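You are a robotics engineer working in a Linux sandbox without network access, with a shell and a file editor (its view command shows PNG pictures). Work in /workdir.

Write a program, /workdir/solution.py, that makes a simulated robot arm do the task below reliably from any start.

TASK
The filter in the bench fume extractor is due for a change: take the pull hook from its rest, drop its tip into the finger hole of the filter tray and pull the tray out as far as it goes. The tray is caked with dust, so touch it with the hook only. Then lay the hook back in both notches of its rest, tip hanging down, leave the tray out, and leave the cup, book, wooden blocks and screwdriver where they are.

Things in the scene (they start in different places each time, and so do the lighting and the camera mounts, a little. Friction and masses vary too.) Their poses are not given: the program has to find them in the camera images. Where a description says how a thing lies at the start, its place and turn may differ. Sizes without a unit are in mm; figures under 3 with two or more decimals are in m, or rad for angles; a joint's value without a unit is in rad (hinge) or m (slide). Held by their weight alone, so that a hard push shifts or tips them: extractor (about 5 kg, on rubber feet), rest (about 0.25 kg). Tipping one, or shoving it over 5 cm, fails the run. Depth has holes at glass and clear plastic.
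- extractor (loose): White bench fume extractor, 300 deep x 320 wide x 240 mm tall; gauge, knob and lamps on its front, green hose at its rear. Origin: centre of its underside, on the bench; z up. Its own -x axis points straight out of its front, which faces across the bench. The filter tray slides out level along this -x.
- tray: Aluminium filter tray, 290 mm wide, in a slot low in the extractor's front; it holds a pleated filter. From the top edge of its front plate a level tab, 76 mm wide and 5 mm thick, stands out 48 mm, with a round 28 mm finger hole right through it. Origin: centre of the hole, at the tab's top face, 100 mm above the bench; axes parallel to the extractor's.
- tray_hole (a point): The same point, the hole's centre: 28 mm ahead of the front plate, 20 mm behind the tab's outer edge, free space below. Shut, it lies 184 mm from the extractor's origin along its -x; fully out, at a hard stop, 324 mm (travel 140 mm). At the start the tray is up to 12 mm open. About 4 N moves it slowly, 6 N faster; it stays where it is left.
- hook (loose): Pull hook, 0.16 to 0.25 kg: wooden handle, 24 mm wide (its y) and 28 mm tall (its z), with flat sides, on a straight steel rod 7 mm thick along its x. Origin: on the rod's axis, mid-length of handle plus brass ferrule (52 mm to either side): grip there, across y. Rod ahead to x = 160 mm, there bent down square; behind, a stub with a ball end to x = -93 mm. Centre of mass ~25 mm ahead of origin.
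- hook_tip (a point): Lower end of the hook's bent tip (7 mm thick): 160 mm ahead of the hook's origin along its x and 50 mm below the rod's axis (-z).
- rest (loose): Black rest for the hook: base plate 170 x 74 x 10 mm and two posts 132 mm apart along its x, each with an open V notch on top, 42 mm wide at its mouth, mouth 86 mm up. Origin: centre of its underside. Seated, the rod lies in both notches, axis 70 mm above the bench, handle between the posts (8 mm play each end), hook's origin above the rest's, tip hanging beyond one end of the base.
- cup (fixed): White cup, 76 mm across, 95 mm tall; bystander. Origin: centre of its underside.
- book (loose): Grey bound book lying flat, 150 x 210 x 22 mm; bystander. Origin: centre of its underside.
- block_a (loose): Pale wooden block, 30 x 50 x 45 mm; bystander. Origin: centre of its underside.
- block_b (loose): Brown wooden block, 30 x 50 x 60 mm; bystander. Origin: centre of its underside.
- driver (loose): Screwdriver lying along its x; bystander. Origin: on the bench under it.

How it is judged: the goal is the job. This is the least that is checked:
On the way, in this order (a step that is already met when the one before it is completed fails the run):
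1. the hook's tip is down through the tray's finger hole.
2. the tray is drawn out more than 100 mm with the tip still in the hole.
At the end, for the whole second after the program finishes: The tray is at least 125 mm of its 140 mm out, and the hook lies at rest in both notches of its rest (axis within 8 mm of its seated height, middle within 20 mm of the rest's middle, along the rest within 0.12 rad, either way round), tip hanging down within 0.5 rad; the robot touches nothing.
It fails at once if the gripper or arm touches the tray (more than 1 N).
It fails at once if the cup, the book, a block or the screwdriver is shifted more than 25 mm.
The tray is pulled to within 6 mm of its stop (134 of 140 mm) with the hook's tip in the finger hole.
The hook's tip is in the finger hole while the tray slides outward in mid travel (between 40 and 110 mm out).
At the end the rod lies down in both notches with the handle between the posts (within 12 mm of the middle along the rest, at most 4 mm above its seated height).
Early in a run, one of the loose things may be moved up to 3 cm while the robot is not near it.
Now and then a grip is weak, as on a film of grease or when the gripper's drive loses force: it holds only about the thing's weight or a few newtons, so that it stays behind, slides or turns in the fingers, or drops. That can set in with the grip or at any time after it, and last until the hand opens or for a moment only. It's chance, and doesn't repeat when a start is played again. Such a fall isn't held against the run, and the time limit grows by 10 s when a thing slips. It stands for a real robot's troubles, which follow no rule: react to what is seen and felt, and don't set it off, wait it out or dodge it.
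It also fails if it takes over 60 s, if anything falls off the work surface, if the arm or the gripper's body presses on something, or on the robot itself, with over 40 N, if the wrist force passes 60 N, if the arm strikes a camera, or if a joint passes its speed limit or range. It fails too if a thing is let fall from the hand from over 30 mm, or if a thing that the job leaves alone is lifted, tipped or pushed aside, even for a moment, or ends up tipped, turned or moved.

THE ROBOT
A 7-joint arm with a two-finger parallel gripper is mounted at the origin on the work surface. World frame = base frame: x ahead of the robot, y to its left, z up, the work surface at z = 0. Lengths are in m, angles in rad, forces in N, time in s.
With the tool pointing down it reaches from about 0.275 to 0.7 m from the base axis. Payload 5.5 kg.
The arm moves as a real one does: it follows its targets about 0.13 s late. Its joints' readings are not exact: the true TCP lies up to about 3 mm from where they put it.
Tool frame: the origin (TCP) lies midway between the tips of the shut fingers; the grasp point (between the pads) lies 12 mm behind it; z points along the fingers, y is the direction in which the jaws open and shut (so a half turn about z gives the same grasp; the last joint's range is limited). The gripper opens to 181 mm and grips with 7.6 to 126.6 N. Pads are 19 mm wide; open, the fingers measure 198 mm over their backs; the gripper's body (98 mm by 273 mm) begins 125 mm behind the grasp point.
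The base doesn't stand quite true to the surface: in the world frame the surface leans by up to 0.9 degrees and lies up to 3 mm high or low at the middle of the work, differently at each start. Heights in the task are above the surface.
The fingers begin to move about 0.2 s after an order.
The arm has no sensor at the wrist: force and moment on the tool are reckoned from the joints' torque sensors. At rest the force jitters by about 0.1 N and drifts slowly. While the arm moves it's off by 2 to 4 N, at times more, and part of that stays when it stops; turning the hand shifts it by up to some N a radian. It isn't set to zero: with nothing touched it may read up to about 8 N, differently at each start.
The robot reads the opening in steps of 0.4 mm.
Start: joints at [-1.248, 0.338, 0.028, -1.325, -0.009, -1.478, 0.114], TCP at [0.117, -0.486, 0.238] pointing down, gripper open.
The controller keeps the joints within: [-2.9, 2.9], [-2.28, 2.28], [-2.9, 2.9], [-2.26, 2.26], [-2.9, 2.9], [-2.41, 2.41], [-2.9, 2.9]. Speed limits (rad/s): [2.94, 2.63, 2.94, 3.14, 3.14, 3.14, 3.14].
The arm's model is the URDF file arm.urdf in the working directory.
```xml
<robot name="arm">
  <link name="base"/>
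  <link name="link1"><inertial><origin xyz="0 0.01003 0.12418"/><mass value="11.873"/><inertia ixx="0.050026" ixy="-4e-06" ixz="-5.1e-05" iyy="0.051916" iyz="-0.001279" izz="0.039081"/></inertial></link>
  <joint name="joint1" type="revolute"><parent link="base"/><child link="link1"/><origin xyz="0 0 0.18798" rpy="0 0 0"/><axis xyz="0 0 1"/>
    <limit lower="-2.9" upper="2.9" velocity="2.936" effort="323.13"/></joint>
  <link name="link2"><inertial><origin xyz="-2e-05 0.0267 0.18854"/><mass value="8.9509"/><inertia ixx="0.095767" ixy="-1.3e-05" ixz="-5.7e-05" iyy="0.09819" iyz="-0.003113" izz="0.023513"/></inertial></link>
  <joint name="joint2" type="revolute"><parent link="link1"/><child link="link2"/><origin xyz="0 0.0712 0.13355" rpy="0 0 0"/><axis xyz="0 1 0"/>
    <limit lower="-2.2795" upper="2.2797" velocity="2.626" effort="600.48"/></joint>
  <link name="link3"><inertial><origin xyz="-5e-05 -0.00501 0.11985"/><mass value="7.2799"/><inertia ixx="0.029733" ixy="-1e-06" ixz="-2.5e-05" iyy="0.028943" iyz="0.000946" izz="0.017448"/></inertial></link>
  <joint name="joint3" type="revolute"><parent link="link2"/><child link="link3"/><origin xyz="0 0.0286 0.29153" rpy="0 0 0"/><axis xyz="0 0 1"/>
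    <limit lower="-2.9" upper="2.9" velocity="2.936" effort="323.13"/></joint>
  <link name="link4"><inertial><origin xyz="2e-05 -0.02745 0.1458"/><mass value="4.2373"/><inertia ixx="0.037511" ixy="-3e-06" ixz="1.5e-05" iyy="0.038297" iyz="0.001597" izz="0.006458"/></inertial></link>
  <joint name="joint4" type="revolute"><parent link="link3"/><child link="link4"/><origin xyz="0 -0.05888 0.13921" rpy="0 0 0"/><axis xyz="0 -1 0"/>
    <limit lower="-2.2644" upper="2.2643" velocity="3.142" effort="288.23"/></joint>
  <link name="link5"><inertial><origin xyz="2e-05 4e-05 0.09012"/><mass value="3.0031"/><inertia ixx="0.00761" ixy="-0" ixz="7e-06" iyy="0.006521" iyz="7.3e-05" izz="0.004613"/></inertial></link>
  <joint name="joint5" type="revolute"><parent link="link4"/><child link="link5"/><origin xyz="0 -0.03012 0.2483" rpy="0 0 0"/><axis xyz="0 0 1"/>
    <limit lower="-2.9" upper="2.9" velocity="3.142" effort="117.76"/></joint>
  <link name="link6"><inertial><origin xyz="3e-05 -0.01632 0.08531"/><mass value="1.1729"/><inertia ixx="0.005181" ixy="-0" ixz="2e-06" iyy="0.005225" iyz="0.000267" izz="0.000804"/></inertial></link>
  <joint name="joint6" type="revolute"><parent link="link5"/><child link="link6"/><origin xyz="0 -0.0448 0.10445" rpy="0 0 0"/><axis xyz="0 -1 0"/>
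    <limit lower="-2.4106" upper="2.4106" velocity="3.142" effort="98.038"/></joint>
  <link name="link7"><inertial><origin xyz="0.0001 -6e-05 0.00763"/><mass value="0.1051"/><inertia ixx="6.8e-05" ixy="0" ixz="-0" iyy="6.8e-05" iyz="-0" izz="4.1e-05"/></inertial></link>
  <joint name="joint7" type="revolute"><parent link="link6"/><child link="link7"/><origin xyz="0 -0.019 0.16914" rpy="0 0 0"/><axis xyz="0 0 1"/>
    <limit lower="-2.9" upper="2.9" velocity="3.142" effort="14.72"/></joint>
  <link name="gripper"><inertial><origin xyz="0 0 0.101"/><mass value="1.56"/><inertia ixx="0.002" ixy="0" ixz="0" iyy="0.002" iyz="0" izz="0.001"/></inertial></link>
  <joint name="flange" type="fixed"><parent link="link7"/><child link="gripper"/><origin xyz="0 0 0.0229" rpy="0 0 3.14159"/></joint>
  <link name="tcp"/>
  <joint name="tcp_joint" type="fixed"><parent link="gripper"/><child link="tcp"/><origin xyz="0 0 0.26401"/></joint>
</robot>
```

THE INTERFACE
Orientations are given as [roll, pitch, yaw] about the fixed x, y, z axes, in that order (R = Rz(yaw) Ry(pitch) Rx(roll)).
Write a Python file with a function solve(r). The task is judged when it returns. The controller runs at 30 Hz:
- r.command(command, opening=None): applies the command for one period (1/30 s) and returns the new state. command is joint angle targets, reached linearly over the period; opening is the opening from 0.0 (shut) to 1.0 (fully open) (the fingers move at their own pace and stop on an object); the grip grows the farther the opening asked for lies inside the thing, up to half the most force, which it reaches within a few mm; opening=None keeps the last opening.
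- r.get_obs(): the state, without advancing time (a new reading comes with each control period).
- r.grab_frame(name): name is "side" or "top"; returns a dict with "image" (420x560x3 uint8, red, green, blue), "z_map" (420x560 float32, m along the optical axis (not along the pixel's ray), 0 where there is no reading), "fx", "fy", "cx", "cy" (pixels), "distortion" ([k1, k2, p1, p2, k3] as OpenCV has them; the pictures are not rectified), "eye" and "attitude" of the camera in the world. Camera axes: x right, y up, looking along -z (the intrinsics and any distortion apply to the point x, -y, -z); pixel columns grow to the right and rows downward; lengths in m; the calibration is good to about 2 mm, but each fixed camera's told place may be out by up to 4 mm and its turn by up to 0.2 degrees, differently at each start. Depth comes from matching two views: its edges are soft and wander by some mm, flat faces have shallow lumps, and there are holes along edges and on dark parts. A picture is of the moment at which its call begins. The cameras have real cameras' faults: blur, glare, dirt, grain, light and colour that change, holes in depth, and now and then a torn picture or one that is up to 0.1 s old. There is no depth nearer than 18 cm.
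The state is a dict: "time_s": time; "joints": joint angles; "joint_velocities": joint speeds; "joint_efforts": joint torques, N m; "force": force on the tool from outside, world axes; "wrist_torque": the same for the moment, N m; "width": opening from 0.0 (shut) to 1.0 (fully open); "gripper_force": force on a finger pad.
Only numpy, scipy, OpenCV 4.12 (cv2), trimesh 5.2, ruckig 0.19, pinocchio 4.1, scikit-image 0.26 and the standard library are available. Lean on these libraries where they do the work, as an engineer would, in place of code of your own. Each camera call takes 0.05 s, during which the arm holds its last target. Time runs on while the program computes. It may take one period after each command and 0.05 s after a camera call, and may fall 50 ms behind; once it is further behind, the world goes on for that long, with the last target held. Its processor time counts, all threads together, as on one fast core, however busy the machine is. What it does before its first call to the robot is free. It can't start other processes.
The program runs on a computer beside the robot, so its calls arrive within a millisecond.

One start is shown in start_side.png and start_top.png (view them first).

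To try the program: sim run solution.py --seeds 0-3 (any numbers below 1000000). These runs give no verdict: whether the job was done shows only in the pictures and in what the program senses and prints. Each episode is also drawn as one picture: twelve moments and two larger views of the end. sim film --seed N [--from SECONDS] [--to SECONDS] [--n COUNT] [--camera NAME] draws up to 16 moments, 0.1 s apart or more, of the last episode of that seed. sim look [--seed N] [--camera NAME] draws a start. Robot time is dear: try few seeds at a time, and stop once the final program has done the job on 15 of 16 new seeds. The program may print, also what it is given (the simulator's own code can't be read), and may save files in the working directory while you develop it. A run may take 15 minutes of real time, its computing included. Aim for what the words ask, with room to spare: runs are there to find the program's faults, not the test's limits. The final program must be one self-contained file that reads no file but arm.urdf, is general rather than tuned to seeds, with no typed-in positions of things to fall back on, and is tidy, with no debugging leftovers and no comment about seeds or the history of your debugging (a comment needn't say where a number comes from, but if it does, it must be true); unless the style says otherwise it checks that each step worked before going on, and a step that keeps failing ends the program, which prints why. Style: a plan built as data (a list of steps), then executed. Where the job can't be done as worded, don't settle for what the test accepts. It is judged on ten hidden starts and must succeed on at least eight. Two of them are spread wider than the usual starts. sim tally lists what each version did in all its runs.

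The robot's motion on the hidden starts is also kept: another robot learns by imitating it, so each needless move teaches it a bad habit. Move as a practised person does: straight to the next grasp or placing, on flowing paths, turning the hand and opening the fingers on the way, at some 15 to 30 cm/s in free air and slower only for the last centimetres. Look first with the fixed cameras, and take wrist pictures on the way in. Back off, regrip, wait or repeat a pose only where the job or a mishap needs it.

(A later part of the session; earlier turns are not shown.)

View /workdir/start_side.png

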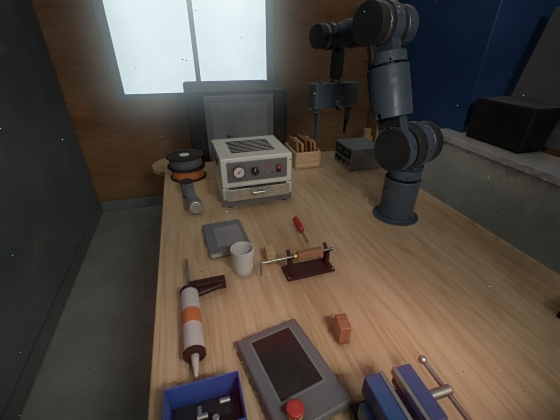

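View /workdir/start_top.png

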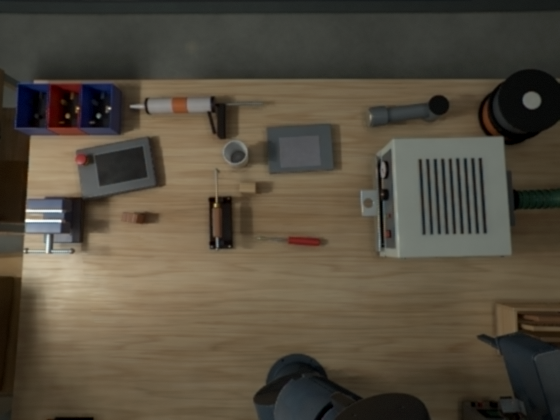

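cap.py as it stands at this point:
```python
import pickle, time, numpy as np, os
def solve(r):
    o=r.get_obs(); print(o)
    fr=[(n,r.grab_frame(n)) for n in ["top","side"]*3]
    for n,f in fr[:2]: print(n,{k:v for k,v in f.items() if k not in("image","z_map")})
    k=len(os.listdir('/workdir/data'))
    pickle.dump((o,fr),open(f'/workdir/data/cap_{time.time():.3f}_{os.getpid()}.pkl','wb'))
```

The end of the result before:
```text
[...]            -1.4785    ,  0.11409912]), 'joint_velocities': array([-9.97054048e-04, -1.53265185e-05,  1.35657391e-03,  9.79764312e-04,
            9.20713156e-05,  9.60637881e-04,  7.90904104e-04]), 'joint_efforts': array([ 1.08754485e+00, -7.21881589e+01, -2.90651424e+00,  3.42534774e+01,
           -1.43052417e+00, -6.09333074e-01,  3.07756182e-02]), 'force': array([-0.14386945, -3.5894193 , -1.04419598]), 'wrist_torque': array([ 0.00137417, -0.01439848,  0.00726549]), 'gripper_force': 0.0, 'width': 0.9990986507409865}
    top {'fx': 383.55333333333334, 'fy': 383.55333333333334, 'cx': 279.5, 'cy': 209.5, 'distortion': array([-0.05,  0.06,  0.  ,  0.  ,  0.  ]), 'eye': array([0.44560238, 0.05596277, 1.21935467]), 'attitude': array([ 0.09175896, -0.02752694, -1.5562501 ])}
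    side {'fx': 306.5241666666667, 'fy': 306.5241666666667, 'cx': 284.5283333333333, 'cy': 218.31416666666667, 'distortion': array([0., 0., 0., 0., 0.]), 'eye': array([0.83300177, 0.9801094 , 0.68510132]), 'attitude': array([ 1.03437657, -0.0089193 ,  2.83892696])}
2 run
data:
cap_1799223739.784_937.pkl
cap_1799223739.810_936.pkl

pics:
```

```bash
cd /workdir; rm data/*; sed -i 's/; print(o)//; /for n,f in fr/d' cap.py; for s in 0 1 2 3 4 5 6 7 8 9 10 11; do sim run cap.py --seeds $s >/dev/null; mv data/cap_* data/s$s.pkl; done; ls data pics; cat > v.py <<'E'
import pickle,cv2,numpy as np
ims=[];sd=[]
for s in range(12):
    o,fr=pickle.load(open(f'data/s{s}.pkl','rb'))
    ims.append(fr[0][1]['image'][...,::-1]); sd.append(fr[1][1]['image'][...,::-1])
cv2.imwrite('a.png',np.vstack([np.hstack(ims[i:i+3]) for i in range(0,12,3)]))
cv2.imwrite('b.png',np.vstack([np.hstack(sd[i:i+3]) for i in range(0,12,3)]))
E
python3 v.py
```

View /workdir/a.png

View /workdir/b.png

```text
data:
s0.pkl
s1.pkl
s10.pkl
s11.pkl
s2.pkl
s3.pkl
s4.pkl
s5.pkl
s6.pkl
s7.pkl
s8.pkl
s9.pkl

pics:
```

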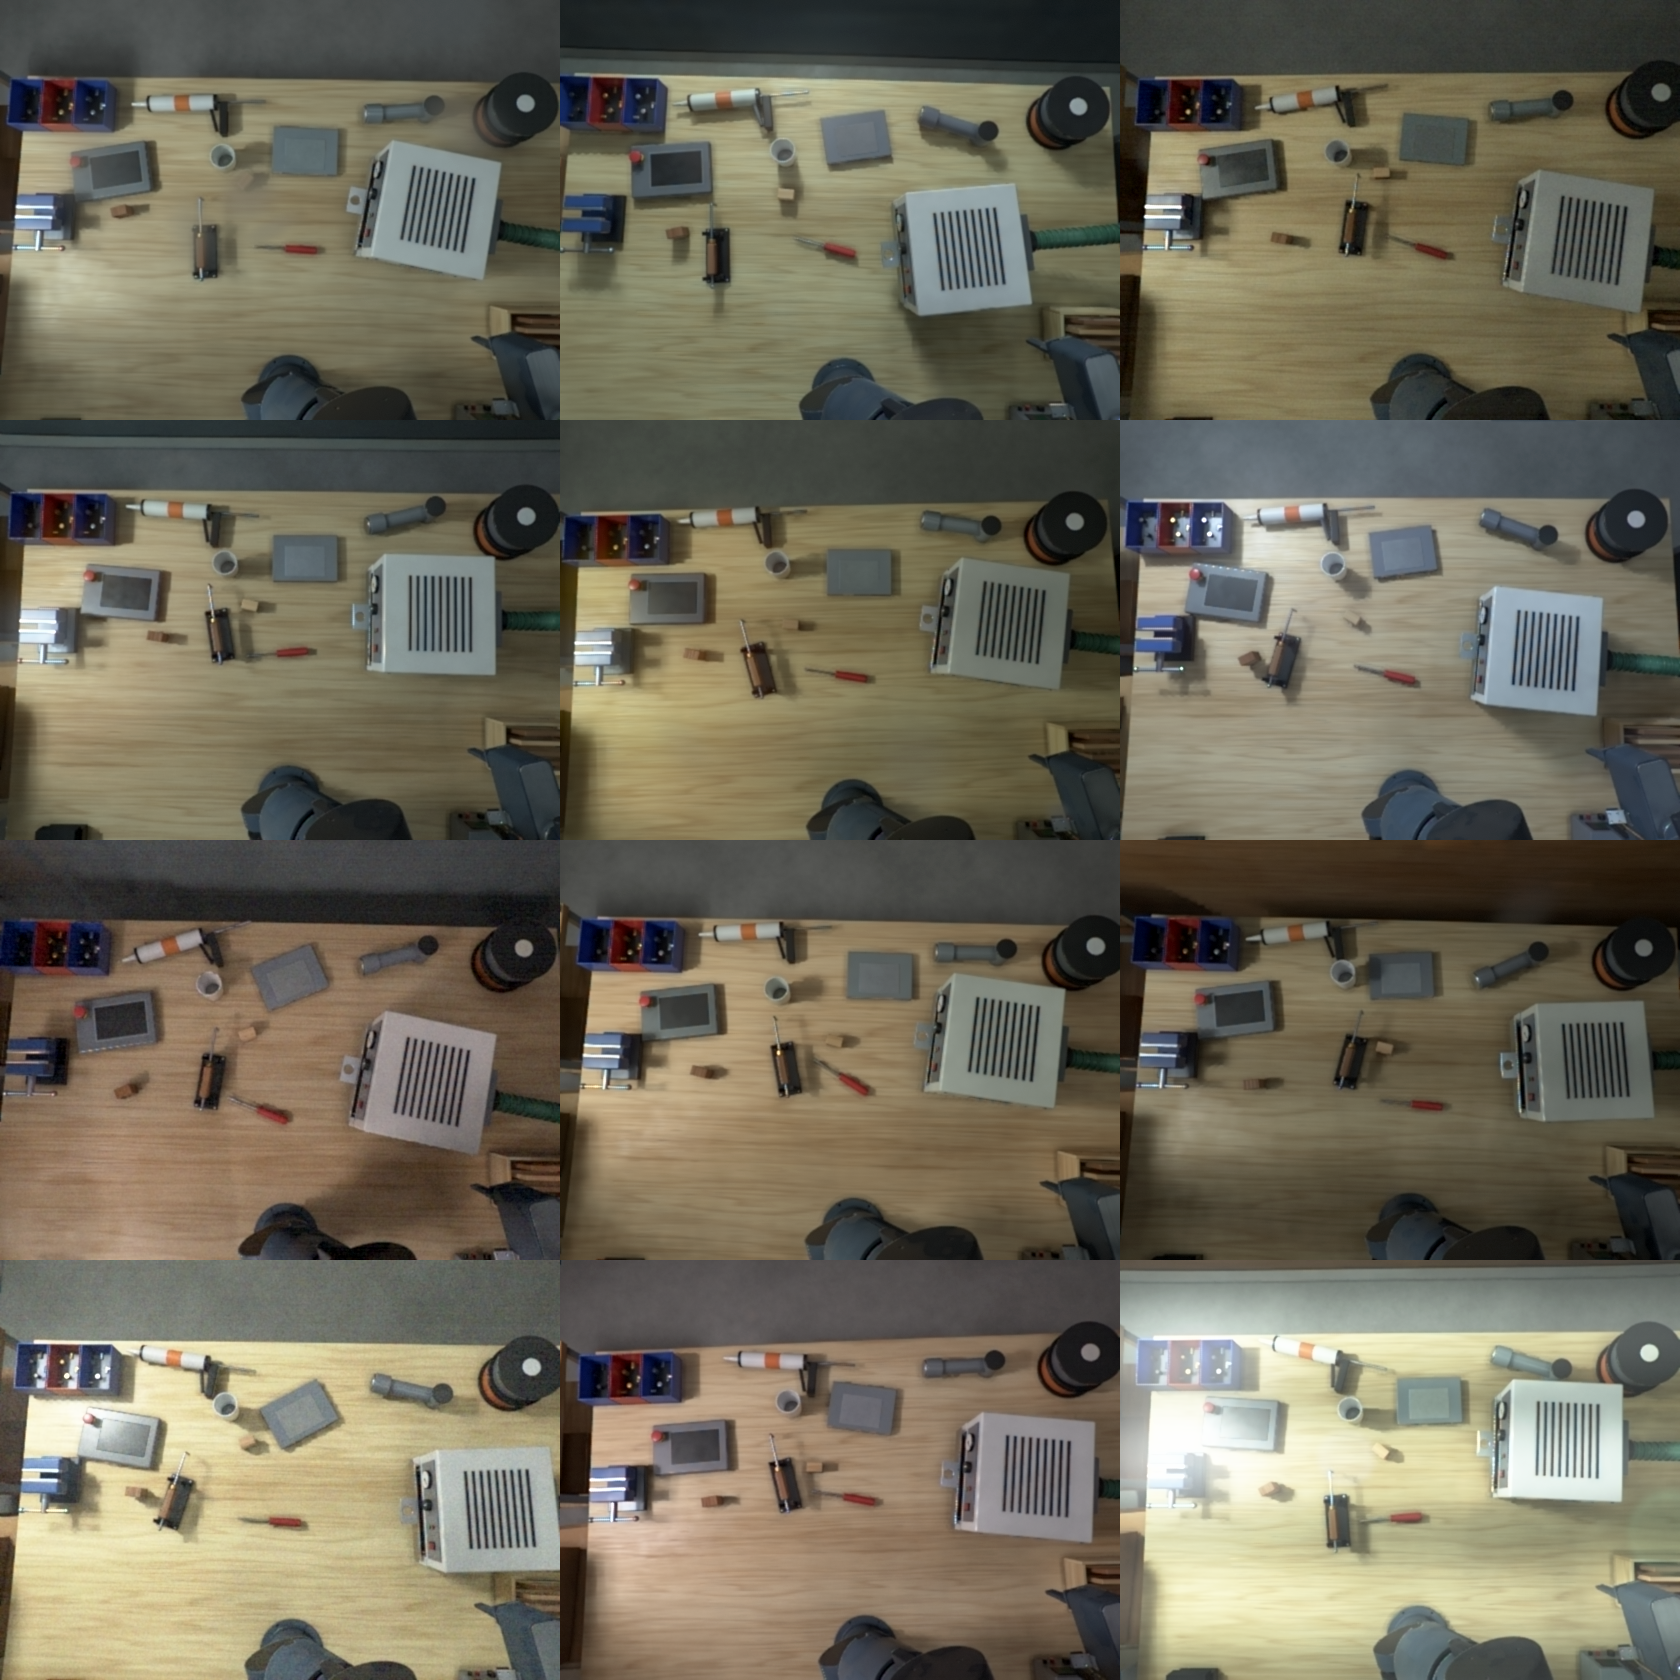

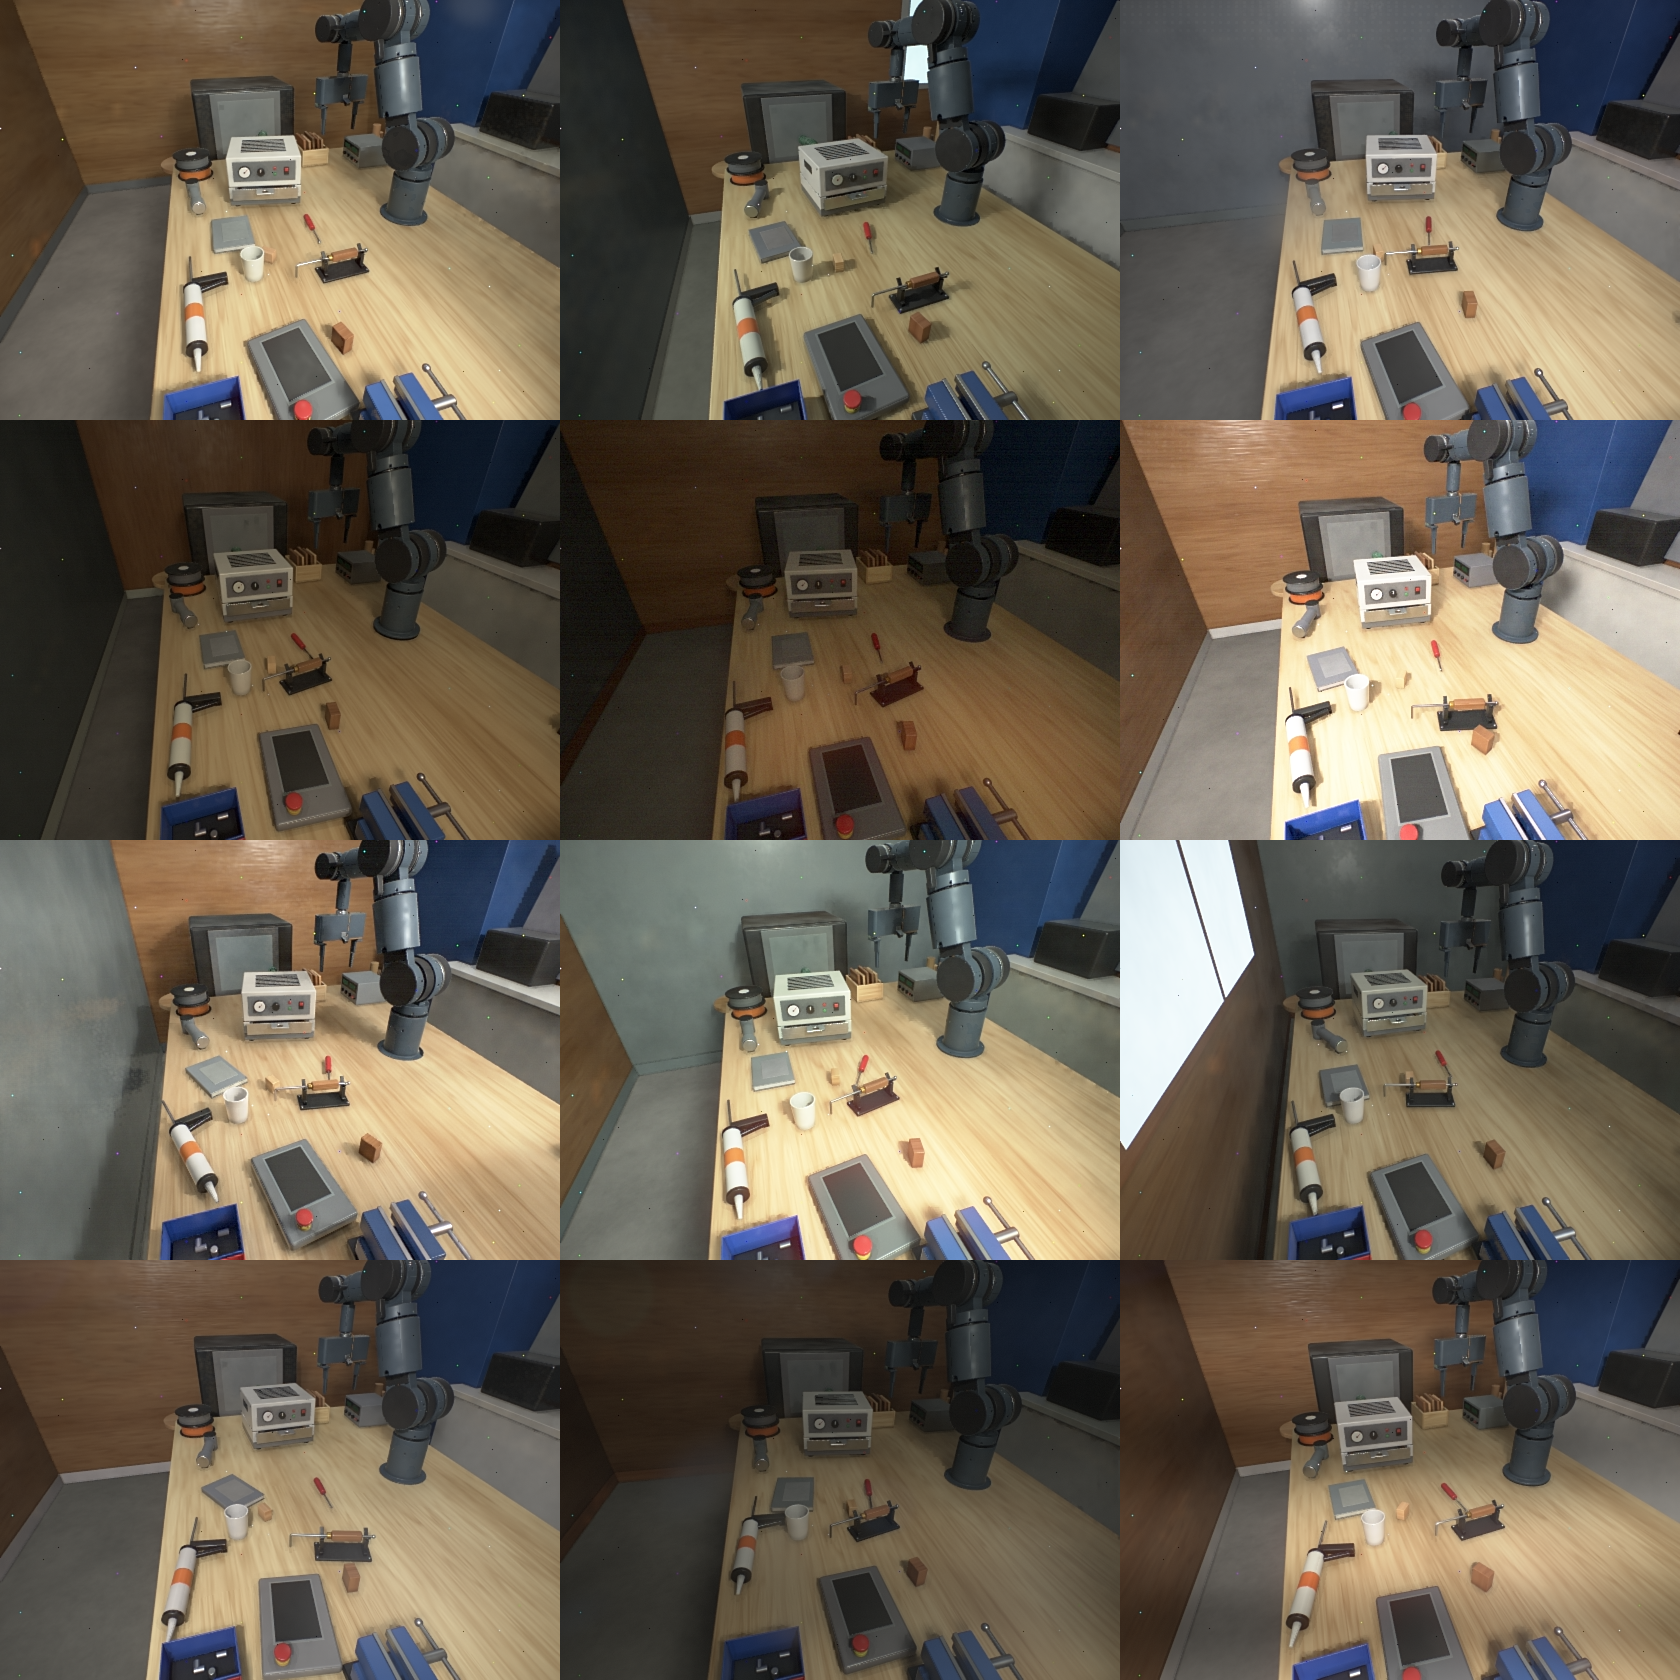

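```bash
cd /workdir; cat > lib.py <<'E'
import pickle,cv2,numpy as np
from scipy.spatial.transform import Rotation as Rot
def load(s): return pickle.load(open(f'data/s{s}.pkl','rb'))
def KR(f):
    K=np.array([[f['fx'],0,f['cx']],[0,f['fy'],f['cy']],[0,0,1]])
    return K,Rot.from_euler('xyz',f['attitude']).as_matrix()@np.diag([1,-1,-1])
def cloud(f):
    K,R=KR(f); v,u=np.mgrid[:420,:560]
    n=cv2.undistortPoints(np.stack([u,v],-1).reshape(-1,1,2).astype(float),K,np.array(f['distortion'])).reshape(420,560,2)
    d=np.dstack([n,np.ones((420,560))])@R.T
    P=f['eye']+d*f['z_map'][...,None]; P[f['z_map']==0]=np.nan
    return P
def proj(f,X):
    K,R=KR(f); c=(np.asarray(X,float).reshape(-1,3)-f['eye'])@R
    return cv2.projectPoints(c,np.zeros(3),np.zeros(3),K,np.array(f['distortion']))[0].reshape(-1,2)
def col(z,lo,hi):
    c=cv2.applyColorMap(np.uint8(np.clip((np.nan_to_num(z)-lo)/(hi-lo),0,1)*255),cv2.COLORMAP_TURBO); c[np.isnan(z)]=0; return c
E
cat > v.py <<'E'
from lib import *
rows=[]
for s in [0,4,8,11]:
    o,fr=load(s); f=fr[0][1]; P=cloud(f)
    a=f['image'][130:310,130:430,::-1]; b=col(P[130:310,130:430,2],-.02,.14)
    rows.append(cv2.resize(np.hstack([a,b]),None,fx=3,fy=3,interpolation=cv2.INTER_NEAREST))
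cv2.imwrite('a.png',np.vstack(rows))
rows=[]
for s in [0,4,8,11]:
    o,fr=load(s); f=fr[1][1]; P=cloud(f)
    a=f['image'][130:310,180:420,::-1]; b=col(P[130:310,180:420,2],-.02,.14)
    rows.append(cv2.resize(np.hstack([a,b]),None,fx=3,fy=3,interpolation=cv2.INTER_NEAREST))
cv2.imwrite('b.png',np.vstack(rows))
o,fr=load(0)
for i in (0,1):
    a,b=fr[i][1]['z_map'],fr[i+2][1]['z_map'];m=(a>0)&(b>0);print(np.percentile(abs(a-b)[m],[50,90]),m.mean())
E
python3 v.py
```

View /workdir/a.png

View /workdir/b.png

```text
[0.00378203 0.01128507] 0.8999574829931973
[0.00438178 0.01987982] 0.7996215986394558
```

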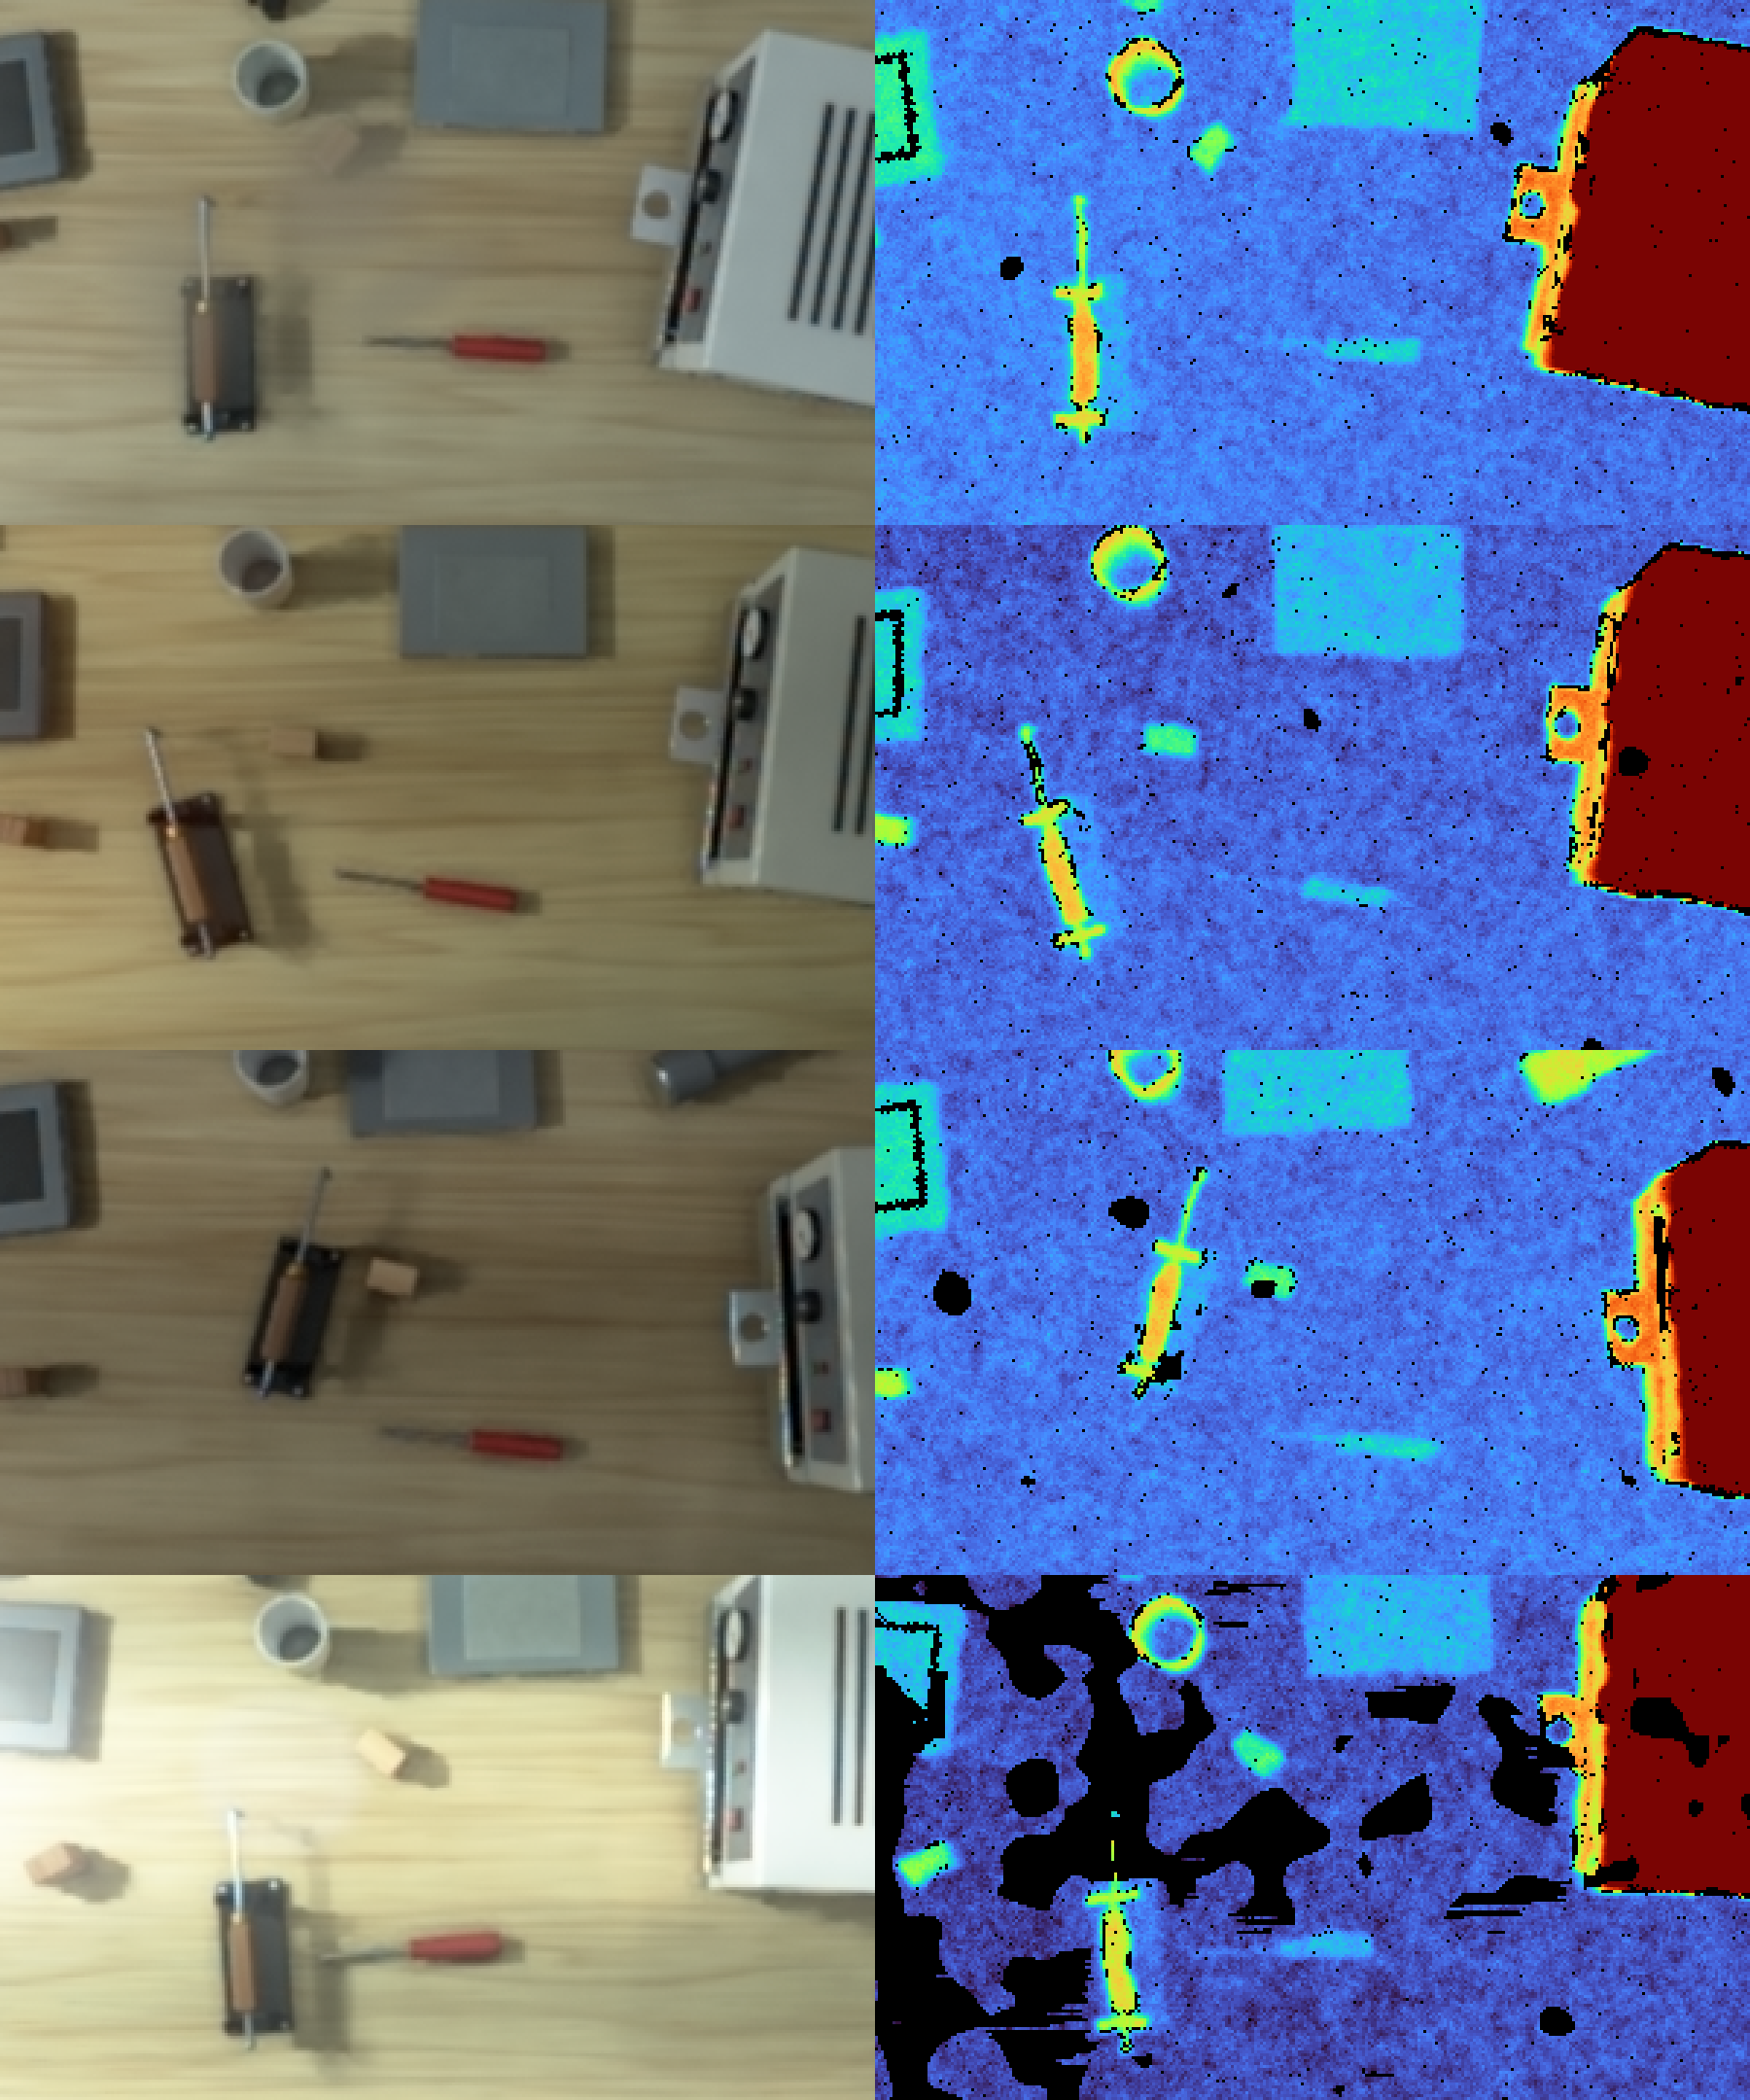

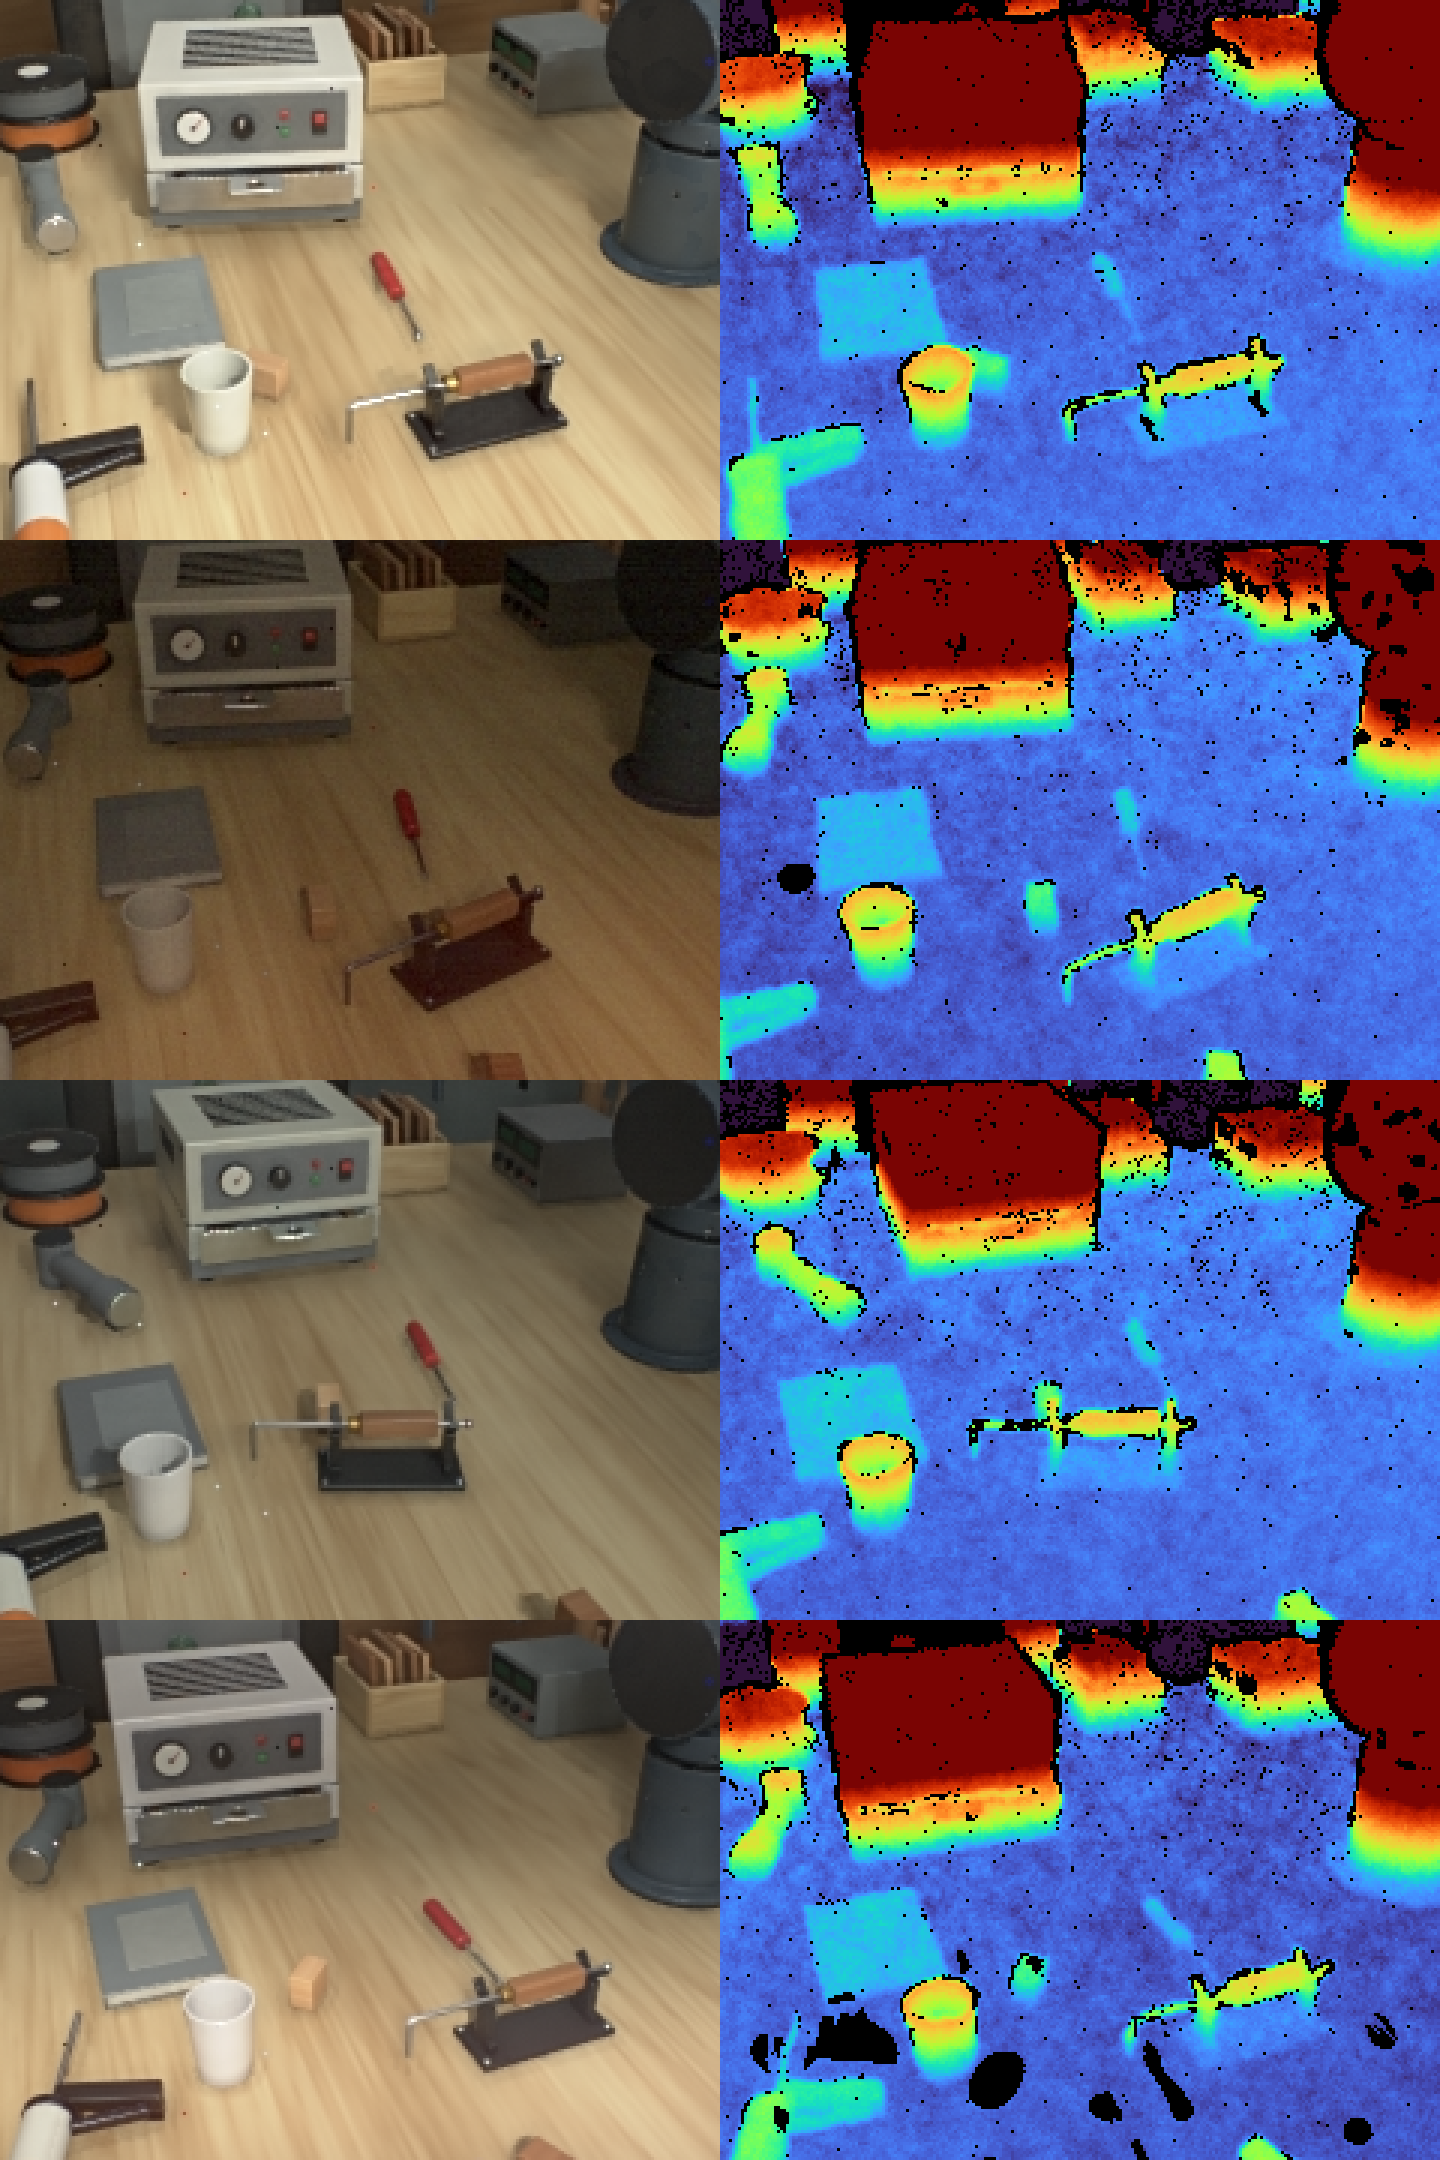

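```bash
cd /workdir; cat > v.py <<'E'
from lib import *
def plane(P):
    Q=P[::3,::3].reshape(-1,3);Q=Q[(Q[:,0]>.12)&(Q[:,0]<.8)&(Q[:,1]>-.4)&(Q[:,1]<.6)&(abs(Q[:,2])<.03)]
    A=np.c_[Q[:,0]-.45,Q[:,1],np.ones(len(Q))];m=np.ones(len(Q),bool)
    for t in(.015,.008,.006,.006,.006):
        c=np.linalg.lstsq(A[m],Q[m,2],rcond=None)[0];m=abs(A@c-Q[:,2])<t
    return c
np.set_printoptions(precision=1,suppress=True,linewidth=200)
for s in range(12):
    o,fr=load(s); out=[]
    for i in (0,2,1,3):
        P=cloud(fr[i][1]);c=plane(P);h=P[...,2]-(c[0]*(P[...,0]-.45)+c[1]*P[...,1]+c[2])
        m=(abs(h-.24)<.015)&(P[...,0]>.3)&(P[...,1]<-.2)&(P[...,1]>-.7)&(P[...,0]<.7)
        out.append(np.r_[c*1e3,np.median(h[m])*1e3])
    print(s,*out)
# zooms
rows=[]
for s in [0,7,10]:
    o,fr=load(s)
    t=np.mean([fr[i][1]['image'] for i in (0,2,4)],0).astype(np.uint8)[...,::-1];d=np.mean([fr[i][1]['image'] for i in (1,3,5)],0).astype(np.uint8)[...,::-1]
    z=lambda a:cv2.resize(a,None,fx=5,fy=5,interpolation=cv2.INTER_CUBIC)
    rows.append(np.hstack([z(t[165:290,180:260]),z(t[140:265,335:415]),z(d[180:305,250:380]),z(d[120:245,360:450])]))
cv2.imwrite('a.png',np.vstack(rows))
E
python3 v.py
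```

View /workdir/a.png

```text
0 [ -1.8   7.9   3.4 240.5] [ -1.8   7.3   3.8 239.7] [ -4.8   9.3  -0.7 240.3] [ -4.3   9.8  -1.1 240.6]
1 [-12.3   2.7  -5.7 241.4] [-12.2   2.1  -5.7 241.5] [-14.6  -0.8   1.  240.8] [-14.2  -0.8   1.1 240. ]
2 [  2.8  11.3  -3.4 241.4] [  2.8  11.3  -3.4 241.3] [  6.2  10.6  -2.2 239.5] [  6.1  10.1  -2.1 238.7]
3 [ 13.8   1.4  -0.6 240.4] [ 14.    0.8  -0.5 240.1] [ 16.2   1.3  -3.1 240.4] [ 15.9   1.   -3.  239.9]
4 [ -8.6  -1.6   0.2 240. ] [-10.4  -1.4   0.  240.3] [-10.1  -1.9   0.2 239.3] [-10.6  -2.4   0.3 240.4]
5 [  0.2  12.6  -2.3 239.9] [ -0.2  13.4  -2.5 240.5] [  1.8  14.1  -2.  239.6] [  2.3  14.3  -2.1 239.8]
6 [ -9.4   0.4   2.2 240.2] [ -9.3   0.3   2.2 240.2] [ -8.6   1.9   6.3 240.5] [ -8.4   1.8   6.7 240.4]
7 [  9.9  11.6  -0.5 240.3] [  9.9  11.2  -0.5 240.2] [  7.5  11.9   0.1 241. ] [  7.3  11.9   0.1 240.3]
8 [ -6.   -2.4   3.  240.3] [ -5.4  -2.2   3.1 240.1] [ -6.2  -2.7   2.2 240.2] [ -5.6  -3.2   2.2 239.6]
9 [ -8.9  -6.6  -3.7 240.6] [-10.1  -5.8  -4.  241.4] [-12.8  -2.7  -4.9 238.6] [-12.9  -2.8  -4.8 238.9]
10 [-12.1   8.7   1.3 240.1] [-13.5   9.    1.2 240.3] [-10.    7.4   0.1 241. ] [-10.2   7.1   0.1 241.1]
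11 [  4.   -5.   -6.1 240.8] [  4.2  -4.5  -5.9 240.6] [  7.7  -3.9  -2.7 240.9] [  7.2  -4.   -2.6 240.6]
```

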